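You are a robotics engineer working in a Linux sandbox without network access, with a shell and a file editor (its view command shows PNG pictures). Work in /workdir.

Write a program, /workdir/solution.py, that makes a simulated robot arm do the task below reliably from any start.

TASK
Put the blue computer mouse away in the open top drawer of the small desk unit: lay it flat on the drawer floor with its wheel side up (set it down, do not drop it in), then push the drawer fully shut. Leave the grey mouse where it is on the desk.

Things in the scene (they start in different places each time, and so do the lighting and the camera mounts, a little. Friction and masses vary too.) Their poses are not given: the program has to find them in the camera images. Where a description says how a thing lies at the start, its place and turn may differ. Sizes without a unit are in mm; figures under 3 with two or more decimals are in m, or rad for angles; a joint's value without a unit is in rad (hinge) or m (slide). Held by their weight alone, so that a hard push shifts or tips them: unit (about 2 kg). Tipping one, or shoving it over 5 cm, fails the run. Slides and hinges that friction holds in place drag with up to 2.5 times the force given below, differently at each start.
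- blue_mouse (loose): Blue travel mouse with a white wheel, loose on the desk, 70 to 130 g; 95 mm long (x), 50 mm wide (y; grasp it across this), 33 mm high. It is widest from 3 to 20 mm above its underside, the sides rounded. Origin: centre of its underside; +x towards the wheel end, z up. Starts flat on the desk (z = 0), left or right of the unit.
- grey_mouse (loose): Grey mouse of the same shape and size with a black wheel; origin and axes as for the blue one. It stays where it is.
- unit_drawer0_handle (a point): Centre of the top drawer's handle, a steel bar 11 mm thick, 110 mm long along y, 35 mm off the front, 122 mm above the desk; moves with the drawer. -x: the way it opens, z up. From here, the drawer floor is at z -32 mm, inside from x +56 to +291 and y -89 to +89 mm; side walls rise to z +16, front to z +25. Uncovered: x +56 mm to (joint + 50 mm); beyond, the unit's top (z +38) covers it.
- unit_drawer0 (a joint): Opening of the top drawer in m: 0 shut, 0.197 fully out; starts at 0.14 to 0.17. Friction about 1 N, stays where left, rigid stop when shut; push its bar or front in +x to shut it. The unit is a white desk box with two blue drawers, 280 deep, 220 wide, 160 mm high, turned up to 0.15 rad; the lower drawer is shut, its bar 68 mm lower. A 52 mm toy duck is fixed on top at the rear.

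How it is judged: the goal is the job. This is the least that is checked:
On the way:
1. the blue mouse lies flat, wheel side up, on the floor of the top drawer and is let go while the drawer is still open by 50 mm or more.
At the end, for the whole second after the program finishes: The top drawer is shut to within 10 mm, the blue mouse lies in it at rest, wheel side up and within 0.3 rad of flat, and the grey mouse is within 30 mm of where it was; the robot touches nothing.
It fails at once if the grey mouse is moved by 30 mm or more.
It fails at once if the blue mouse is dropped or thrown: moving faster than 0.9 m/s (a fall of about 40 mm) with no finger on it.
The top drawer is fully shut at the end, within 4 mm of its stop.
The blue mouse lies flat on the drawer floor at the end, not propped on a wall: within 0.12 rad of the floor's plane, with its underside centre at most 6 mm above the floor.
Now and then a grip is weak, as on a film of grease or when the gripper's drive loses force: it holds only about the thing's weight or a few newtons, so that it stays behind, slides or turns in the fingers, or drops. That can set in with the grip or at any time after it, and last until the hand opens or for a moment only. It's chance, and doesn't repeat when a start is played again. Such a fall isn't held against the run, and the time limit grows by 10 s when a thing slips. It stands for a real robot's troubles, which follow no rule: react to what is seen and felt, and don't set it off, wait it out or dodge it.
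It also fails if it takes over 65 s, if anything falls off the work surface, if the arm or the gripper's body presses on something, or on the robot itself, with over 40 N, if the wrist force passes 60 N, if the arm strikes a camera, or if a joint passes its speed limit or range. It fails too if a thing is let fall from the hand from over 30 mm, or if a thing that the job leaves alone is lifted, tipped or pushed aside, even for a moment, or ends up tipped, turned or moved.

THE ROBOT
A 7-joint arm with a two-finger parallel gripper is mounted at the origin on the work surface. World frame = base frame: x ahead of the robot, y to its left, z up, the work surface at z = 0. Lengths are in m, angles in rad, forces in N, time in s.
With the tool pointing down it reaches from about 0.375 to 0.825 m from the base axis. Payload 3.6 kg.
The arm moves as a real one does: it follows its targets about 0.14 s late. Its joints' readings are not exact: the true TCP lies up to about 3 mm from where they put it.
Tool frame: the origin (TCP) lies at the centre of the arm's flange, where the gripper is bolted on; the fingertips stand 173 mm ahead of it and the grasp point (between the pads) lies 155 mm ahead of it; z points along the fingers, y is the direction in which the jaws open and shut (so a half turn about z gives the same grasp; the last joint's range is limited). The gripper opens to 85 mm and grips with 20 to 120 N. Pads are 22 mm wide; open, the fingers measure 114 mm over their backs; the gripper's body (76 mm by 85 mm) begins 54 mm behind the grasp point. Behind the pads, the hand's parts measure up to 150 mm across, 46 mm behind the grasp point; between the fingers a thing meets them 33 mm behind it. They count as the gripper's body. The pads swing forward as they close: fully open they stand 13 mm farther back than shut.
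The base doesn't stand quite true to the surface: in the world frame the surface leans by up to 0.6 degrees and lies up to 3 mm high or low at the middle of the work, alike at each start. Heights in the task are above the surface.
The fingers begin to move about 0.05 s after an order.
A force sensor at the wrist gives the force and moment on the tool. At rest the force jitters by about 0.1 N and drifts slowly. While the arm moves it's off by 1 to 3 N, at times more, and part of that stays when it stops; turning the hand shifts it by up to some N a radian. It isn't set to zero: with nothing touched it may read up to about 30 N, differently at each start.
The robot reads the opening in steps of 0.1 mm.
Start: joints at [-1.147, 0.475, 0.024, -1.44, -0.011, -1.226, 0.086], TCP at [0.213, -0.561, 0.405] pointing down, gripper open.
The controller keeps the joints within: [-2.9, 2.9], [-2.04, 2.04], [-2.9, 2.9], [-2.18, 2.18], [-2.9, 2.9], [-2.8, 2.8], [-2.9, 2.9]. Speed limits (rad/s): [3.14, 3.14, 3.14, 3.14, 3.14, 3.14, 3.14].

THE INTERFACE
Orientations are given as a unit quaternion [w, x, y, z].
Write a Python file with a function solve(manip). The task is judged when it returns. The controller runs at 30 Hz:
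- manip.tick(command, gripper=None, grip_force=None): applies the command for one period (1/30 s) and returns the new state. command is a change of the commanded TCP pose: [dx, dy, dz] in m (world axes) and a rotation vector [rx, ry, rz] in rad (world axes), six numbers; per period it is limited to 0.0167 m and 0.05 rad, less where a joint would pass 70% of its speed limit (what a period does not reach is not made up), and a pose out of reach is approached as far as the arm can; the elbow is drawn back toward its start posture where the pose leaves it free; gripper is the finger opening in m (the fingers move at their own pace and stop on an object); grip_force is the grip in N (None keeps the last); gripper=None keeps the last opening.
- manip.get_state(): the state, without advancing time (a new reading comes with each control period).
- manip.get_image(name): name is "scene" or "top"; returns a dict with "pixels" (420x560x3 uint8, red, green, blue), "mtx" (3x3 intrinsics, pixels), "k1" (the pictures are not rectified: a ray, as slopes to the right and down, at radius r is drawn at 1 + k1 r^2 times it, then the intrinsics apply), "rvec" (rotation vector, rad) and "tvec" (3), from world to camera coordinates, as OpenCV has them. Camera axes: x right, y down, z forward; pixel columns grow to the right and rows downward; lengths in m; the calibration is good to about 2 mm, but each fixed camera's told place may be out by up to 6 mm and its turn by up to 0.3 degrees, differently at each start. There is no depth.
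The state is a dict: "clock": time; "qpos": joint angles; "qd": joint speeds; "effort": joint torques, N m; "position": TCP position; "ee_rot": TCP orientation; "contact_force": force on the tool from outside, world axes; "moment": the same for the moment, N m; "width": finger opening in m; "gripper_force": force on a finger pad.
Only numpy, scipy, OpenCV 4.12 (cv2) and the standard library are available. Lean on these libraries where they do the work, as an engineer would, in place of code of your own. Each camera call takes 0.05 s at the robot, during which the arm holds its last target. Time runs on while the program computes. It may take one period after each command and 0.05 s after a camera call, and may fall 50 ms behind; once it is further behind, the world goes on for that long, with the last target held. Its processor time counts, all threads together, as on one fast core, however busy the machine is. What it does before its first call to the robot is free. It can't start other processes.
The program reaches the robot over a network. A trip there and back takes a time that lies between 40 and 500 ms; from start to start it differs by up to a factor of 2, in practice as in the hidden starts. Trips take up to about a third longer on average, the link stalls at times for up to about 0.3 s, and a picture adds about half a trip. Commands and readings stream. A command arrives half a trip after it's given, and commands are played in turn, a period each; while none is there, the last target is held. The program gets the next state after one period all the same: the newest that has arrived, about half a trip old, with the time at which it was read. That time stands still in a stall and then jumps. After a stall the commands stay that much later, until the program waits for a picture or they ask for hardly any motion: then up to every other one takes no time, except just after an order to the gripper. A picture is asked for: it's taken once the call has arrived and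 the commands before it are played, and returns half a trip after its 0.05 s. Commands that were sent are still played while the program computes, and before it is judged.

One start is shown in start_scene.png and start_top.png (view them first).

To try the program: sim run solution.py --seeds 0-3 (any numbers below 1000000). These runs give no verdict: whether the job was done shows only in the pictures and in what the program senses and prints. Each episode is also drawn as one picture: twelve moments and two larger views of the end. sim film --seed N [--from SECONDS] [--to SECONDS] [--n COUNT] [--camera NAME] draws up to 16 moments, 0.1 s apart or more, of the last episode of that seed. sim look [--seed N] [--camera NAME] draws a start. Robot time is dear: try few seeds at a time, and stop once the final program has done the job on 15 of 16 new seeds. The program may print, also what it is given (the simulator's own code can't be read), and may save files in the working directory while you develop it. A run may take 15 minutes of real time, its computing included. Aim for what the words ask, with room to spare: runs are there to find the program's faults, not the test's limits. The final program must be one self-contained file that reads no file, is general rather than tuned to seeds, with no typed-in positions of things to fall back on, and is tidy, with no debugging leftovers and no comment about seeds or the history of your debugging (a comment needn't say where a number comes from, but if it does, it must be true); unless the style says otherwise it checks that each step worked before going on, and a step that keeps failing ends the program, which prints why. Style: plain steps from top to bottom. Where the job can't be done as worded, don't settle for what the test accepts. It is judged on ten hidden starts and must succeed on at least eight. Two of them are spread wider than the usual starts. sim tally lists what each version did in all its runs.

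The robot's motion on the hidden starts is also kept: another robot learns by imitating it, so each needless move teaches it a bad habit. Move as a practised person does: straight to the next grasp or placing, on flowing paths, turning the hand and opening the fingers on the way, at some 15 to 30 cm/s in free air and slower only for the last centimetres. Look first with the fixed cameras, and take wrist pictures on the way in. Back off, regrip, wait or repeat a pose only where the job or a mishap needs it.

View /workdir/start_scene.png

View /workdir/start_top.png

```bash
cd /workdir; ls -la; sim --help; sim run --help; sim look --help; sim film --help; nproc; python3 -V
```

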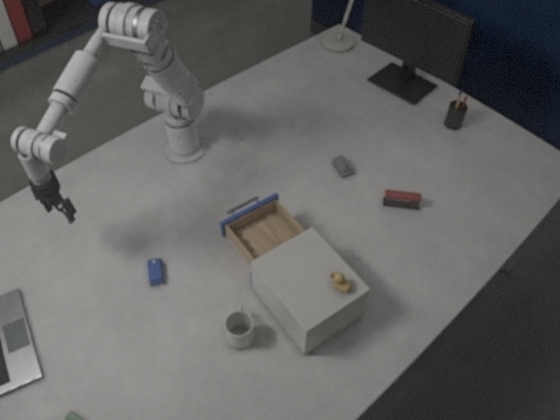

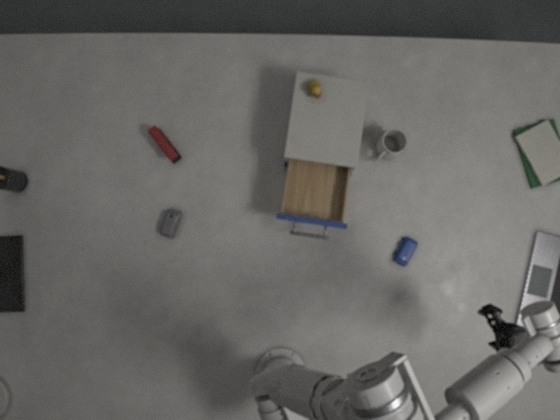

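```text
total 576
drwxr-xr-x  3 agent agent   4096 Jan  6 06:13 .
drwxr-xr-x 23 root  root    4096 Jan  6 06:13 ..
drwxr-xr-x  2 agent agent   4096 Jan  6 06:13 pics
-rw-r--r--  1 agent agent 284392 Jan  1  1970 start_scene.png
-rw-r--r--  1 agent agent 288360 Jan  1  1970 start_top.png
usage: sim [-h] {run,look,film,tally} ...

positional arguments:
  {run,look,film,tally}

options:
  -h, --help            show this help message and exit
usage: sim run [-h] [--seeds SEEDS] [--film] program

positional arguments:
  program

options:
  -h, --help     show this help message and exit
  --seeds SEEDS
  --film
usage: sim look [-h] [--seed SEED] [--camera CAMERA]

options:
  -h, --help       show this help message and exit
  --seed SEED
  --camera CAMERA
usage: sim film [-h] [--seed SEED] [--from START] [--to STOP] [--n N]
                [--camera CAMERA]

options:
  -h, --help       show this help message and exit
  --seed SEED
  --from START
  --to STOP
  --n N
  --camera CAMERA
4
Python 3.13.15
```

```bash
cd /workdir; mkdir -p data; cat > cap.py <<'E'
import numpy as np, pickle, time, glob
def solve(manip):
    s=manip.get_state(); print(s)
    d={'state':s}
    for c in ('top','scene'):
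        d[c]=[]
        for i in range(2):
            d[c].append(manip.get_image(c)); print(manip.get_state()['clock'])
        print({k:v for k,v in d[c][0].items() if k!='pixels'})
    pickle.dump(d,open('/workdir/data/cap_%d.pkl'%(time.time()*1000),'wb'))
E
sim run cap.py --seeds 0-1; ls data pics; sim look --seed 2; sim tally
```

```text
seed 0: ran (1.91 s)
  peaks (forces smoothed over 0.04 s; joint_speed as a share of its limit): {'wrist_N': 0.06, 'joint_speed': 0.0}
  printed:
    {'clock': 0.0, 'qpos': array([-1.15105183,  0.47554822,  0.02645974, -1.44041643, -0.01138621,
           -1.22478271,  0.08420898]), 'qd': array([-0.00150258, -0.00095375, -0.00147798,  0.00025628, -0.00014347,
            0.00117684,  0.00014171]), 'effort': array([ 1.47419156e-01, -4.81242060e+01, -2.38169087e+00,  1.90161125e+01,
           -1.74171418e+00,  8.56810650e-02,  2.16378944e-02]), 'position': array([ 0.21221409, -0.56158099,  0.40445029]), 'ee_rot': array([-3.54607831e-04,  8.23218632e-01, -5.67723822e-01,  7.87088856e-04]), 'contact_force': array([  6.08706841,  11.7998448 , -19.77115032]), 'moment': array([ 0.38708152, -0.0166061 ,  0.10810818]), 'gripper_force': 0.0, 'width': 0.085455}
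    0.1083
    0.2667
    {'mtx': array([[404.95002926,   0.        , 279.93283705],
           [  0.        , 404.95002926, 214.12813858],
           [  0.        ,   0.        ,   1.        ]]), 'k1': -0.05201041390112989, 'rvec': array([ 2.17764624, -2.19368136,  0.07783732]), 'tvec': array([0.01507882, 0.53743735, 1.30585128])}
    0.4417
    0.575
    {'mtx': array([[500.8470185 ,   0.        , 283.0160944 ],
           [  0.        , 500.8470185 , 207.46572946],
           [  0.        ,   0.        ,   1.        ]]), 'k1': -0.16166521588000324, 'rvec': array([ 2.26523615,  1.01251642, -0.36876473]), 'tvec': array([-0.36626555, -0.22253949,  1.94594077])}
seed 1: ran (1.89 s)
  peaks (forces smoothed over 0.04 s; joint_speed as a share of its limit): {'wrist_N': 0.06, 'joint_speed': 0.0}
  printed:
    {'clock': 0.0, 'qpos': array([-1.15104757,  0.47555213,  0.02645379, -1.44042067, -0.01138501,
           -1.22477143,  0.08420056]), 'qd': array([-1.34066555e-03, -5.42545333e-04,  6.34494029e-04,  1.21415162e-03,
           -4.47961085e-06,  3.36383686e-04,  4.58929028e-04]), 'effort': array([ 1.50569329e-01, -4.81007658e+01, -2.37042227e+00,  1.90440155e+01,
           -1.72083388e+00,  9.46837734e-02,  2.12708827e-02]), 'position': array([ 0.21221435, -0.56158155,  0.40444659]), 'ee_rot': array([-3.53210268e-04,  8.23220629e-01, -5.67720927e-01,  7.88051398e-04]), 'contact_force': array([  1.78495773, -11.17748174,  -5.09632517]), 'moment': array([ 0.03001559, -0.00821131,  0.01860278]), 'gripper_force': 0.0, 'width': 0.085455}
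    0.1167
    0.2667
    {'mtx': array([[404.95002926,   0.        , 279.93283705],
           [  0.        , 404.95002926, 214.12813858],
           [  0.        ,   0.        ,   1.        ]]), 'k1': -0.05201041390112989, 'rvec': array([ 2.15690372, -2.20119365,  0.08292674]), 'tvec': array([0.03711345, 0.53284318, 1.32344454])}
    0.4083
    0.5667
    {'mtx': array([[500.8470185 ,   0.        , 283.0160944 ],
           [  0.        , 500.8470185 , 207.46572946],
           [  0.        ,   0.        ,   1.        ]]), 'k1': -0.16166521588000324, 'rvec': array([ 2.24997173,  0.98867826, -0.36589342]), 'tvec': array([-0.3794257 , -0.21491588,  1.92711488])}
2 run
data:
cap_1799216042645.pkl
cap_1799216042695.pkl

pics:
picture: /workdir/pics/look_1.png
version 1, cap.py: 2 runs, on seeds 0-1; peak wrist force 0 N, highest fall 0 mm, largest shift of a thing to be left alone 0 mm
The program as it stands hasn't run.
```

```bash
cd /workdir; sed -i 's/; print(s)//; s/; print(manip.get_state().*//; /print({k/d' cap.py; sim run cap.py --seeds 2-13 | grep -c ran; ls data; cat > mont.py <<'E'
import pickle,glob,numpy as np,cv2
fs=sorted(glob.glob('data/cap_*.pkl'))
D=[pickle.load(open(f,'rb')) for f in fs]
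for c in('top','scene'):
    ims=[d[c][0]['pixels'][:,:,::-1] for d in D]
    while len(ims)%4: ims.append(ims[0]*0)
    cv2.imwrite(f'm_{c}.png',np.vstack([np.hstack(ims[i:i+4]) for i in range(0,len(ims),4)]))
for d in D:
  for c in('top','scene'):
    R=cv2.Rodrigues(d[c][0]['rvec'])[0]; print(c,(-R.T@d[c][0]['tvec']).round(3),(d[c][0]['pixels'].astype(float)-d[c][1]['pixels']).std()/1.414,end=' ')
  print()
E
python3 mont.py
```

View /workdir/m_top.png

View /workdir/m_scene.png

```text
12
cap_1799216042645.pkl
cap_1799216042695.pkl
cap_1799216059227.pkl
cap_1799216059524.pkl
cap_1799216059819.pkl
cap_1799216059829.pkl
cap_1799216062642.pkl
cap_1799216062973.pkl
cap_1799216063153.pkl
cap_1799216063301.pkl
cap_1799216066134.pkl
cap_1799216066499.pkl
cap_1799216066500.pkl
cap_1799216067171.pkl
top [0.427 0.023 1.362] 2.1890866026627793 scene [ 1.305 -0.693  1.311] 1.8399776435902162 
top [0.444 0.012 1.341] 2.1653994156364735 scene [ 1.303 -0.672  1.35 ] 2.013696530076606 
top [0.438 0.04  1.367] 2.1460024608618187 scene [ 1.322 -0.666  1.335] 2.0103414310251075 
top [0.451 0.023 1.368] 2.1176468473329457 scene [ 1.321 -0.681  1.337] 1.6924364576486015 
top [0.428 0.01  1.365] 2.2133068373902334 scene [ 1.319 -0.656  1.336] 2.0240052008399076 
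top [0.437 0.035 1.353] 2.202380447615789 scene [ 1.309 -0.684  1.336] 1.941577485566764 
top [0.464 0.009 1.355] 2.210220222588173 scene [ 1.304 -0.678  1.342] 1.8577536605849296 
top [0.423 0.013 1.346] 2.120390383885083 scene [ 1.297 -0.689  1.311] 1.7833859366668312 
top [0.437 0.022 1.366] 2.1767977978380415 scene [ 1.31  -0.665  1.322] 1.7916398378559064 
top [0.459 0.031 1.357] 2.5222306448239546 scene [ 1.336 -0.673  1.31 ] 1.7911807267782989 
top [0.463 0.013 1.372] 2.142875232531937 scene [ 1.306 -0.667  1.334] 1.79360497396893 
top [0.434 0.015 1.372] 2.4519249175000946 scene [ 1.297 -0.656  1.335] 1.842407673245087 
top [0.446 0.029 1.355] 2.1262177996171747 scene [ 1.309 -0.666  1.345] 1.8333742019087615 
top [0.461 0.02  1.368] 2.1244926607178525 scene [ 1.327 -0.671  1.339] 1.8944747549294751
```

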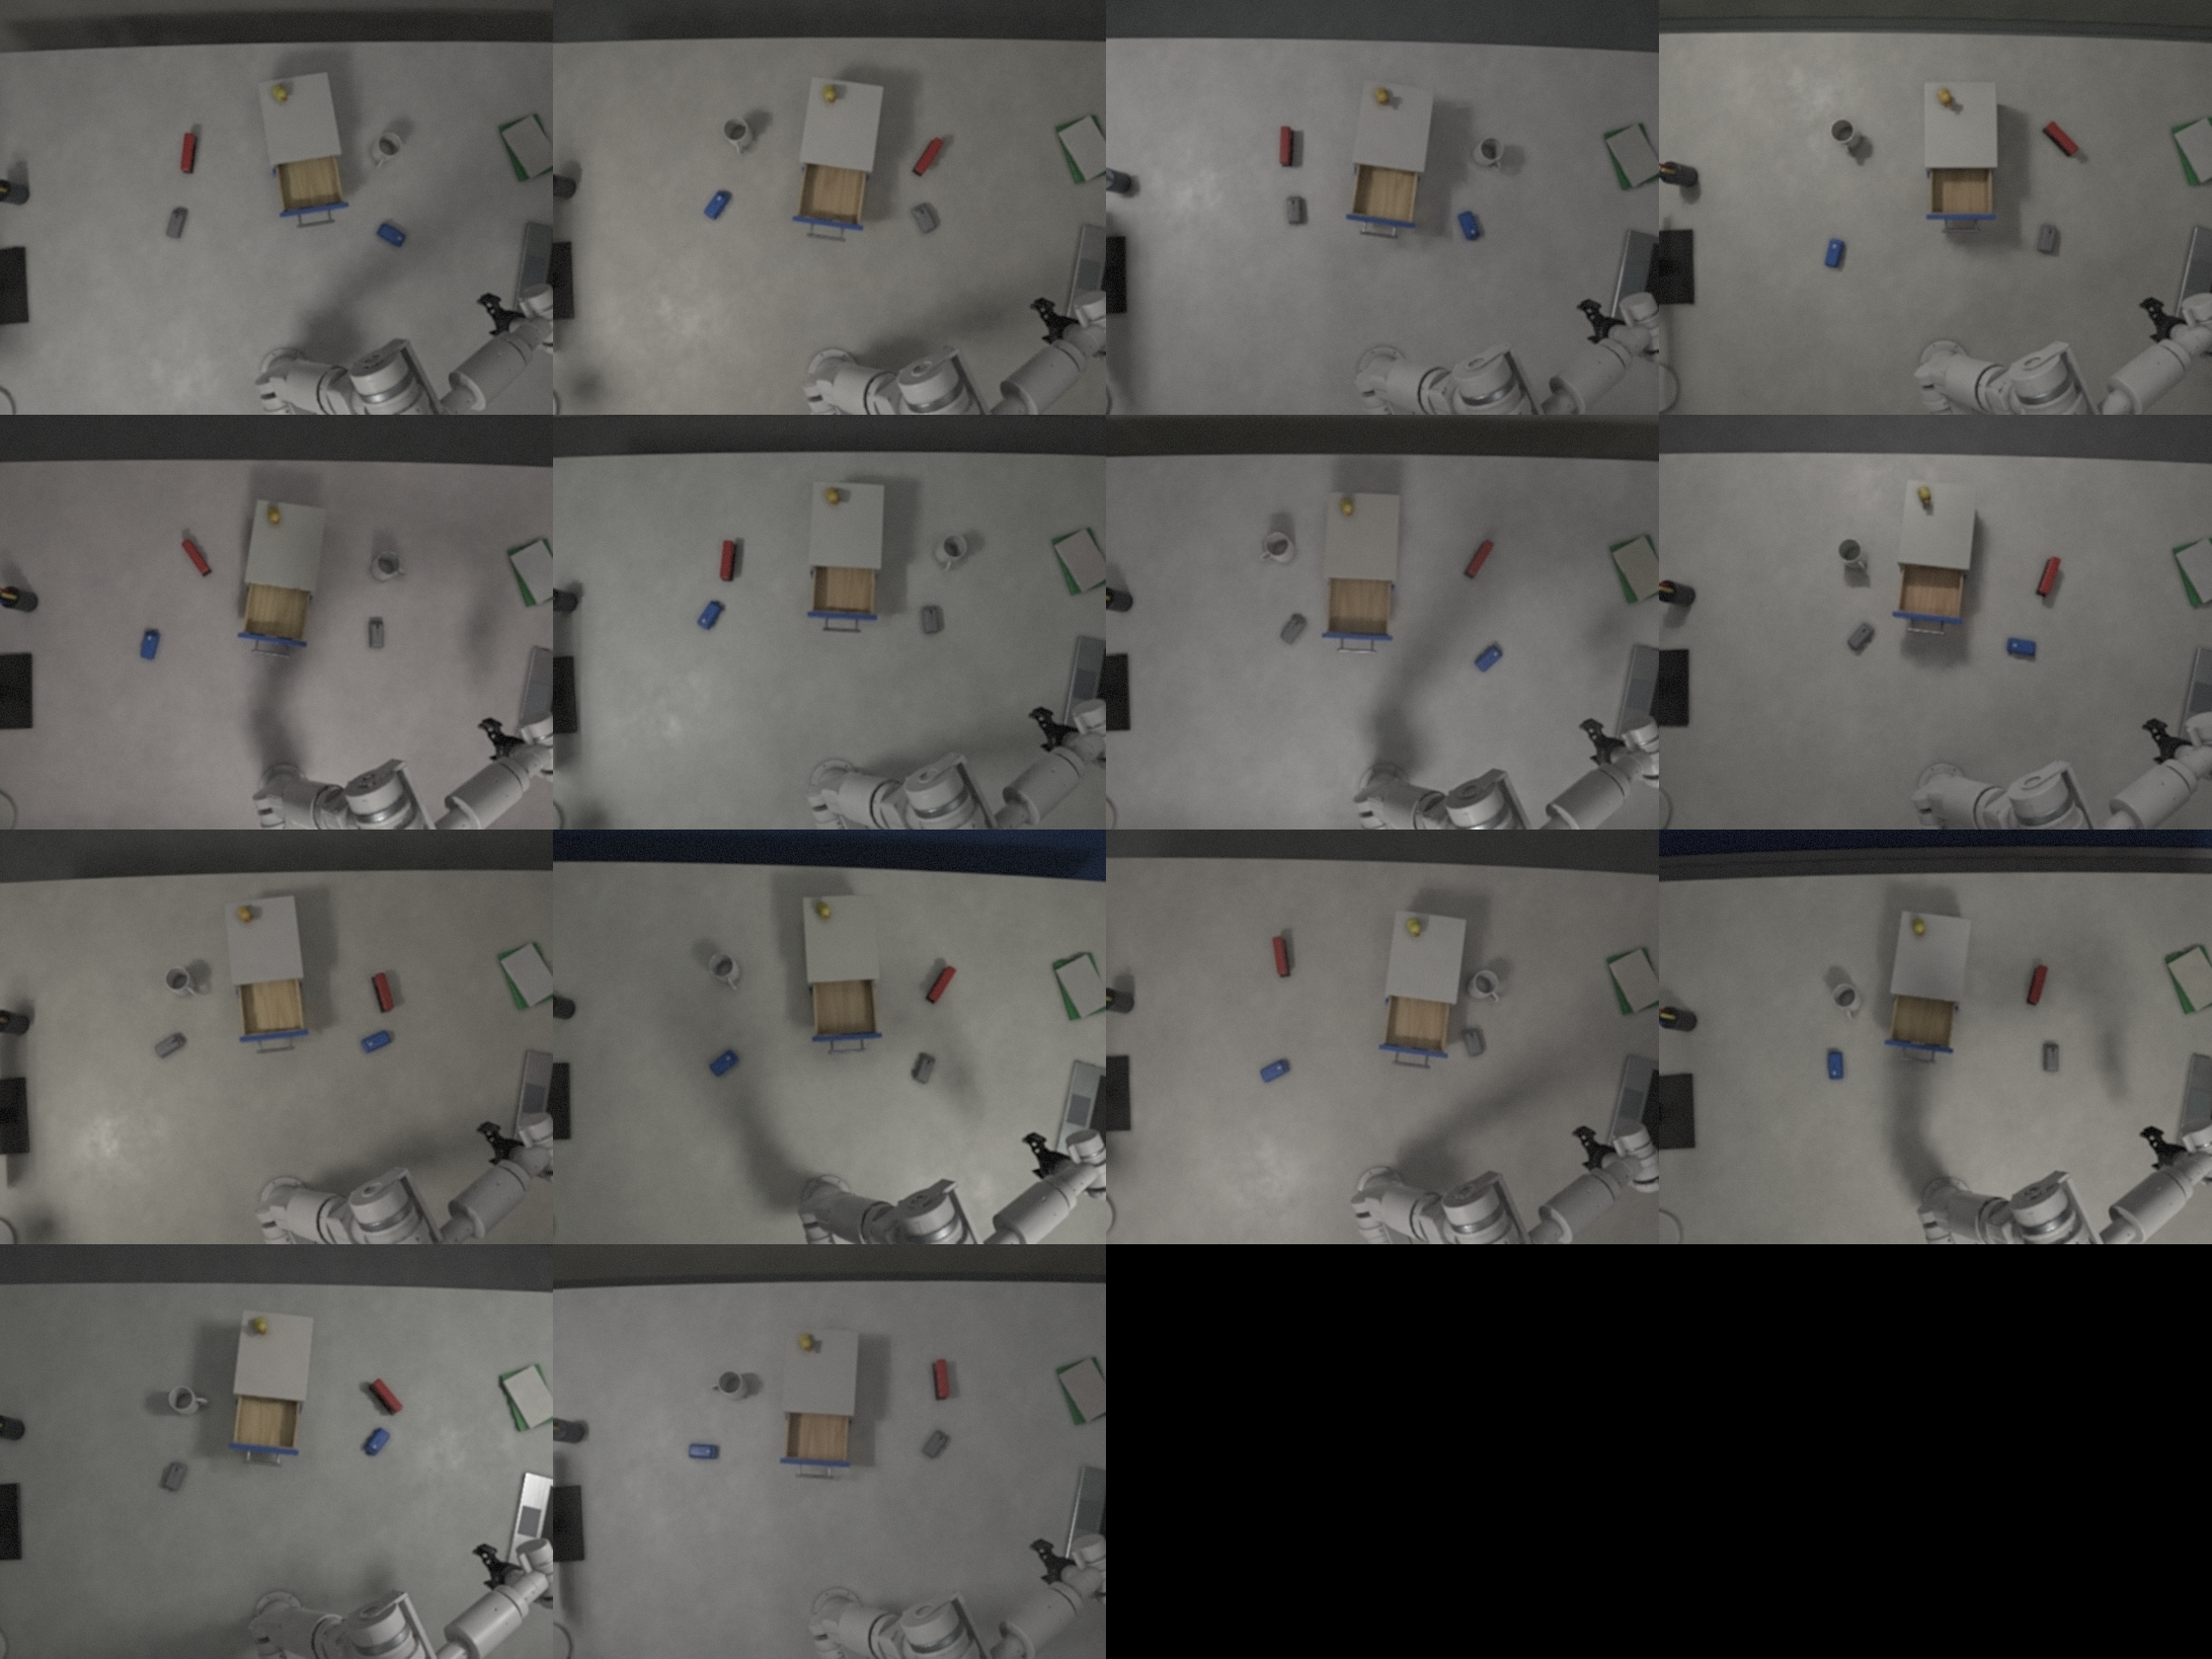

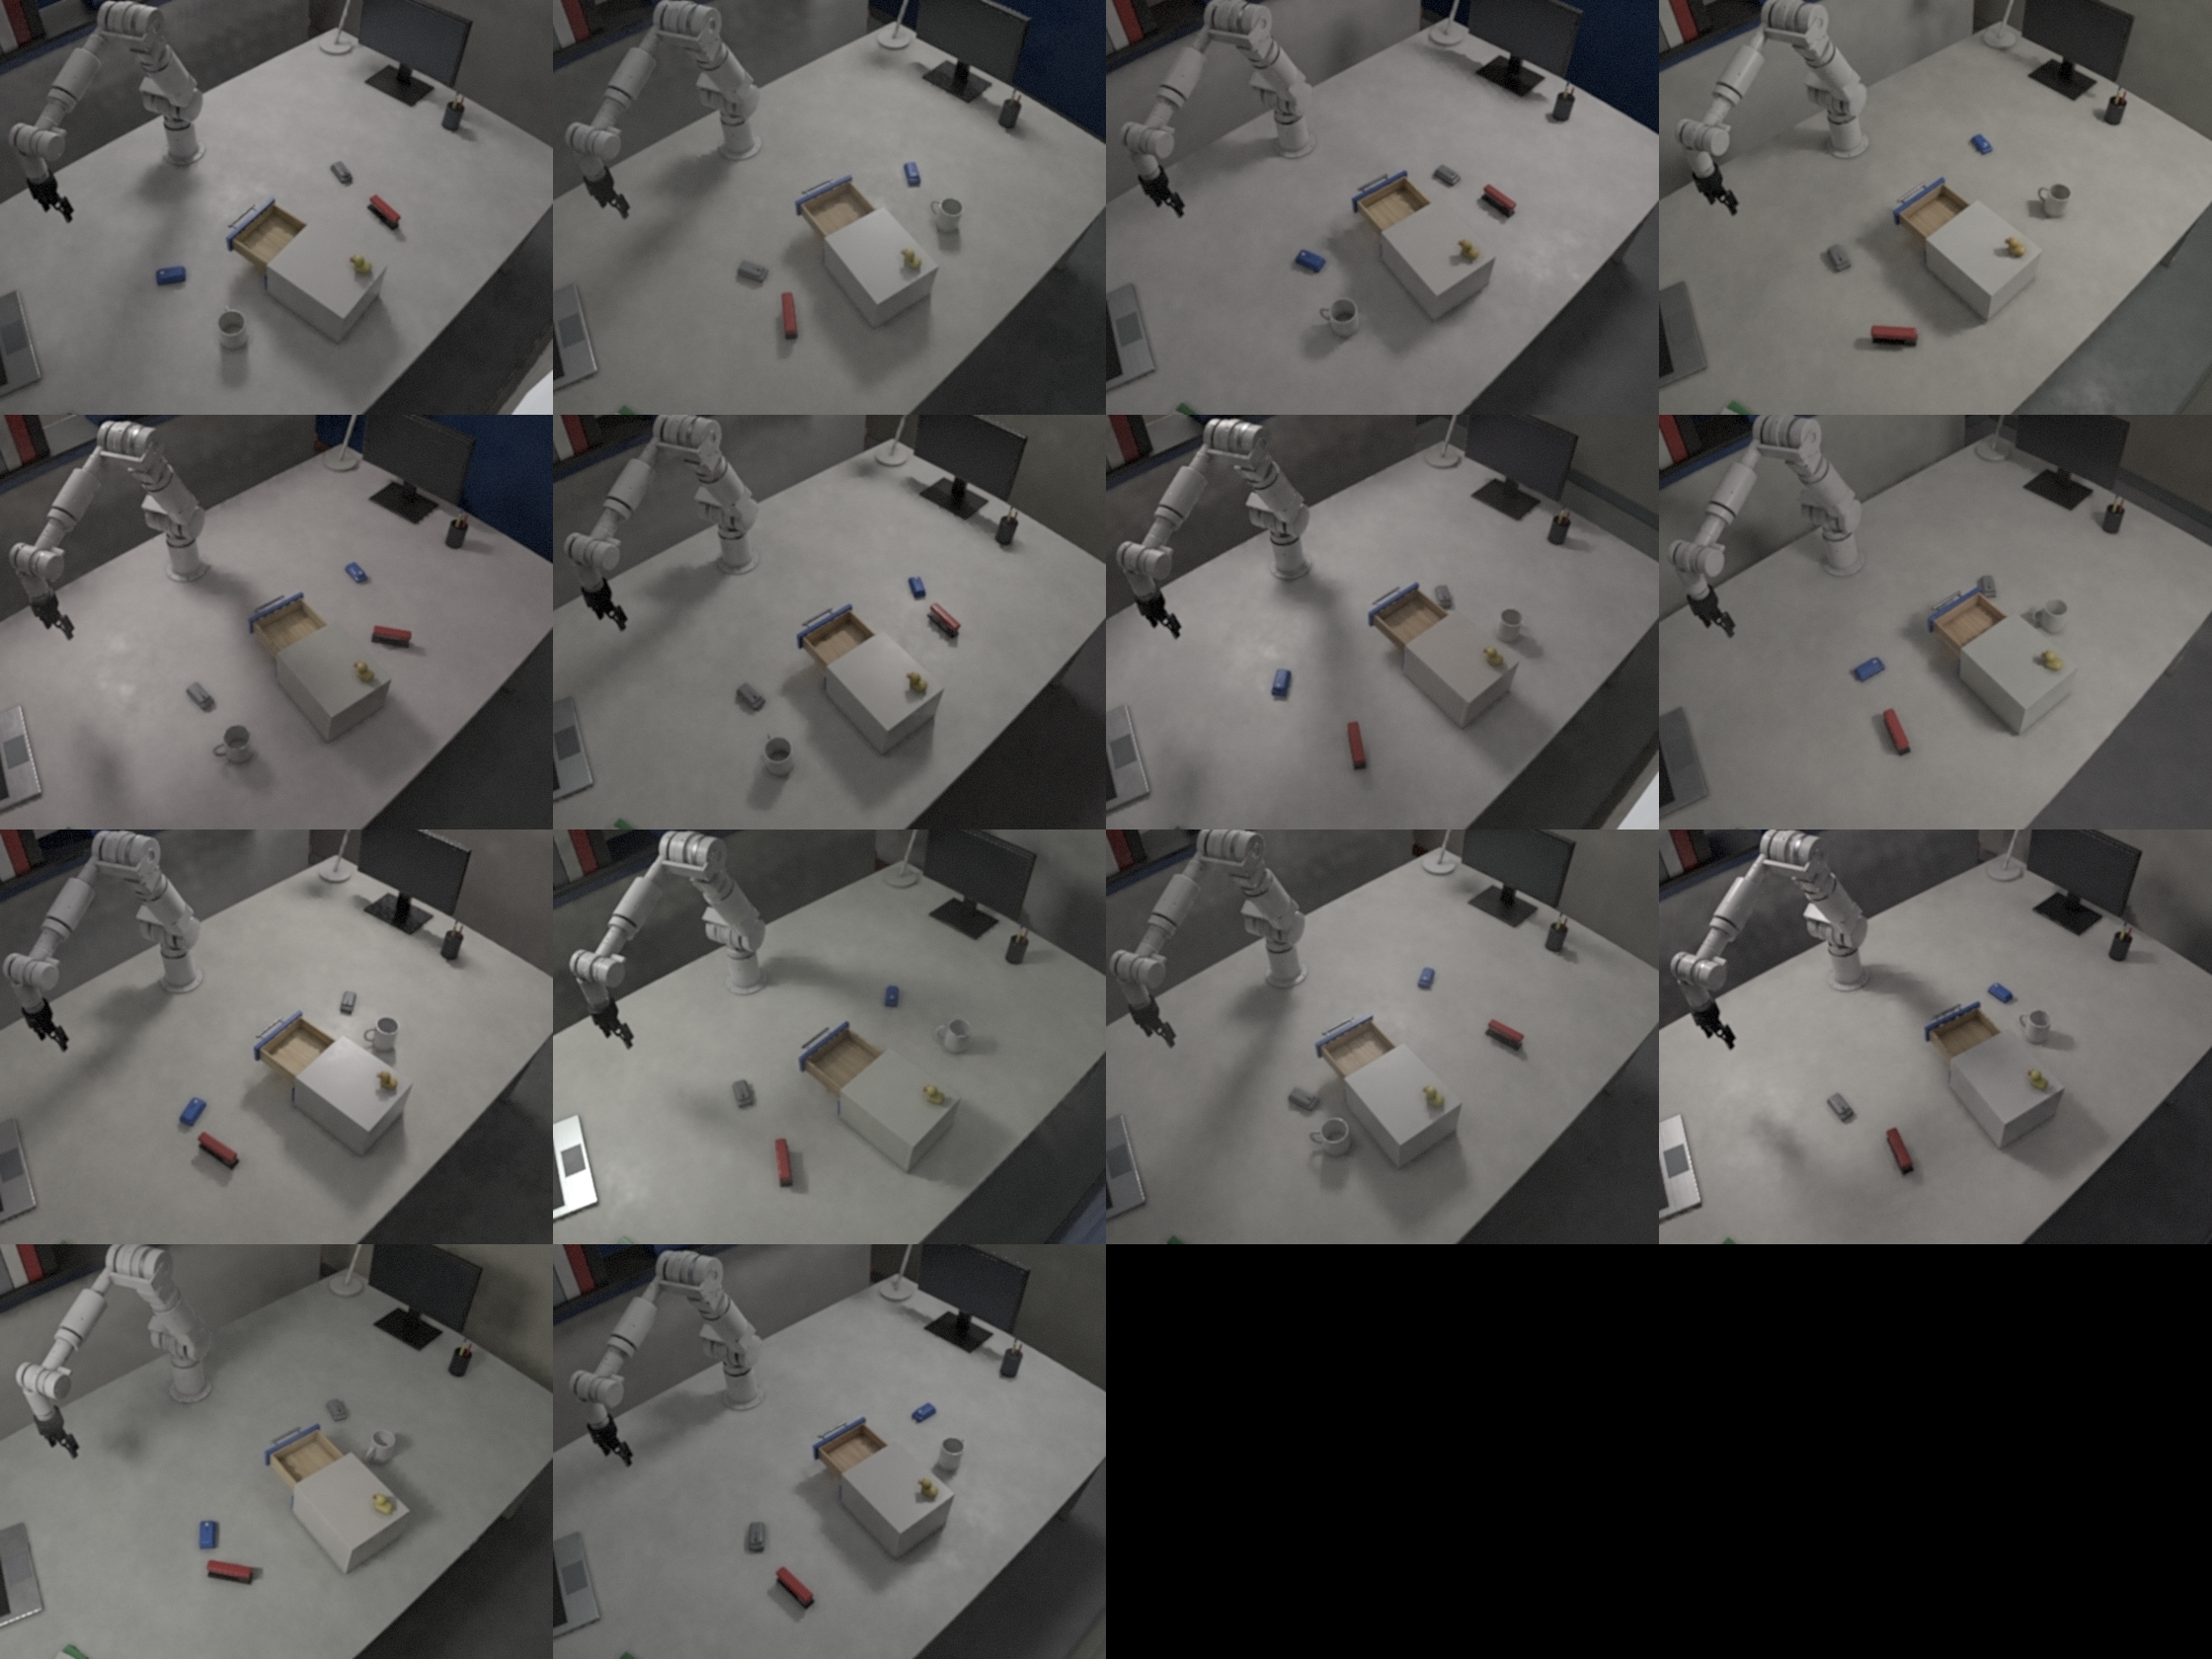

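```bash
cd /workdir; cat > util.py <<'E'
import pickle,glob,numpy as np,cv2
D=[pickle.load(open(f,'rb')) for f in sorted(glob.glob('data/cap_*.pkl'))]
def proj(im,P):
    return cv2.projectPoints(np.asarray(P,float).reshape(-1,3),im['rvec'],im['tvec'],im['mtx'],np.array([im['k1'],0,0,0.]))[0].reshape(-1,2)
def ortho(im,z,x0,x1,y0,y1,res=.001):
    X,Y=np.meshgrid(np.arange(x1,x0,-res),np.arange(y1,y0,-res),indexing='ij')
    uv=proj(im,np.stack([X,Y,X*0+z],-1)).reshape(*X.shape,2).astype('f4')
    return cv2.remap(im['pixels'],uv[...,0],uv[...,1],cv2.INTER_CUBIC)
E
python3 -c "
from util import *
rows=[]
for c in ('top','scene'):
  rows.append(np.hstack([ortho(D[i][c][0],.147,.28,.88,-.25,.25) for i in (0,3,6,11)]))
cv2.imwrite('z.png',cv2.convertScaleAbs(np.vstack(rows)[:,:,::-1],alpha=1.6))
"
```

View /workdir/z.png

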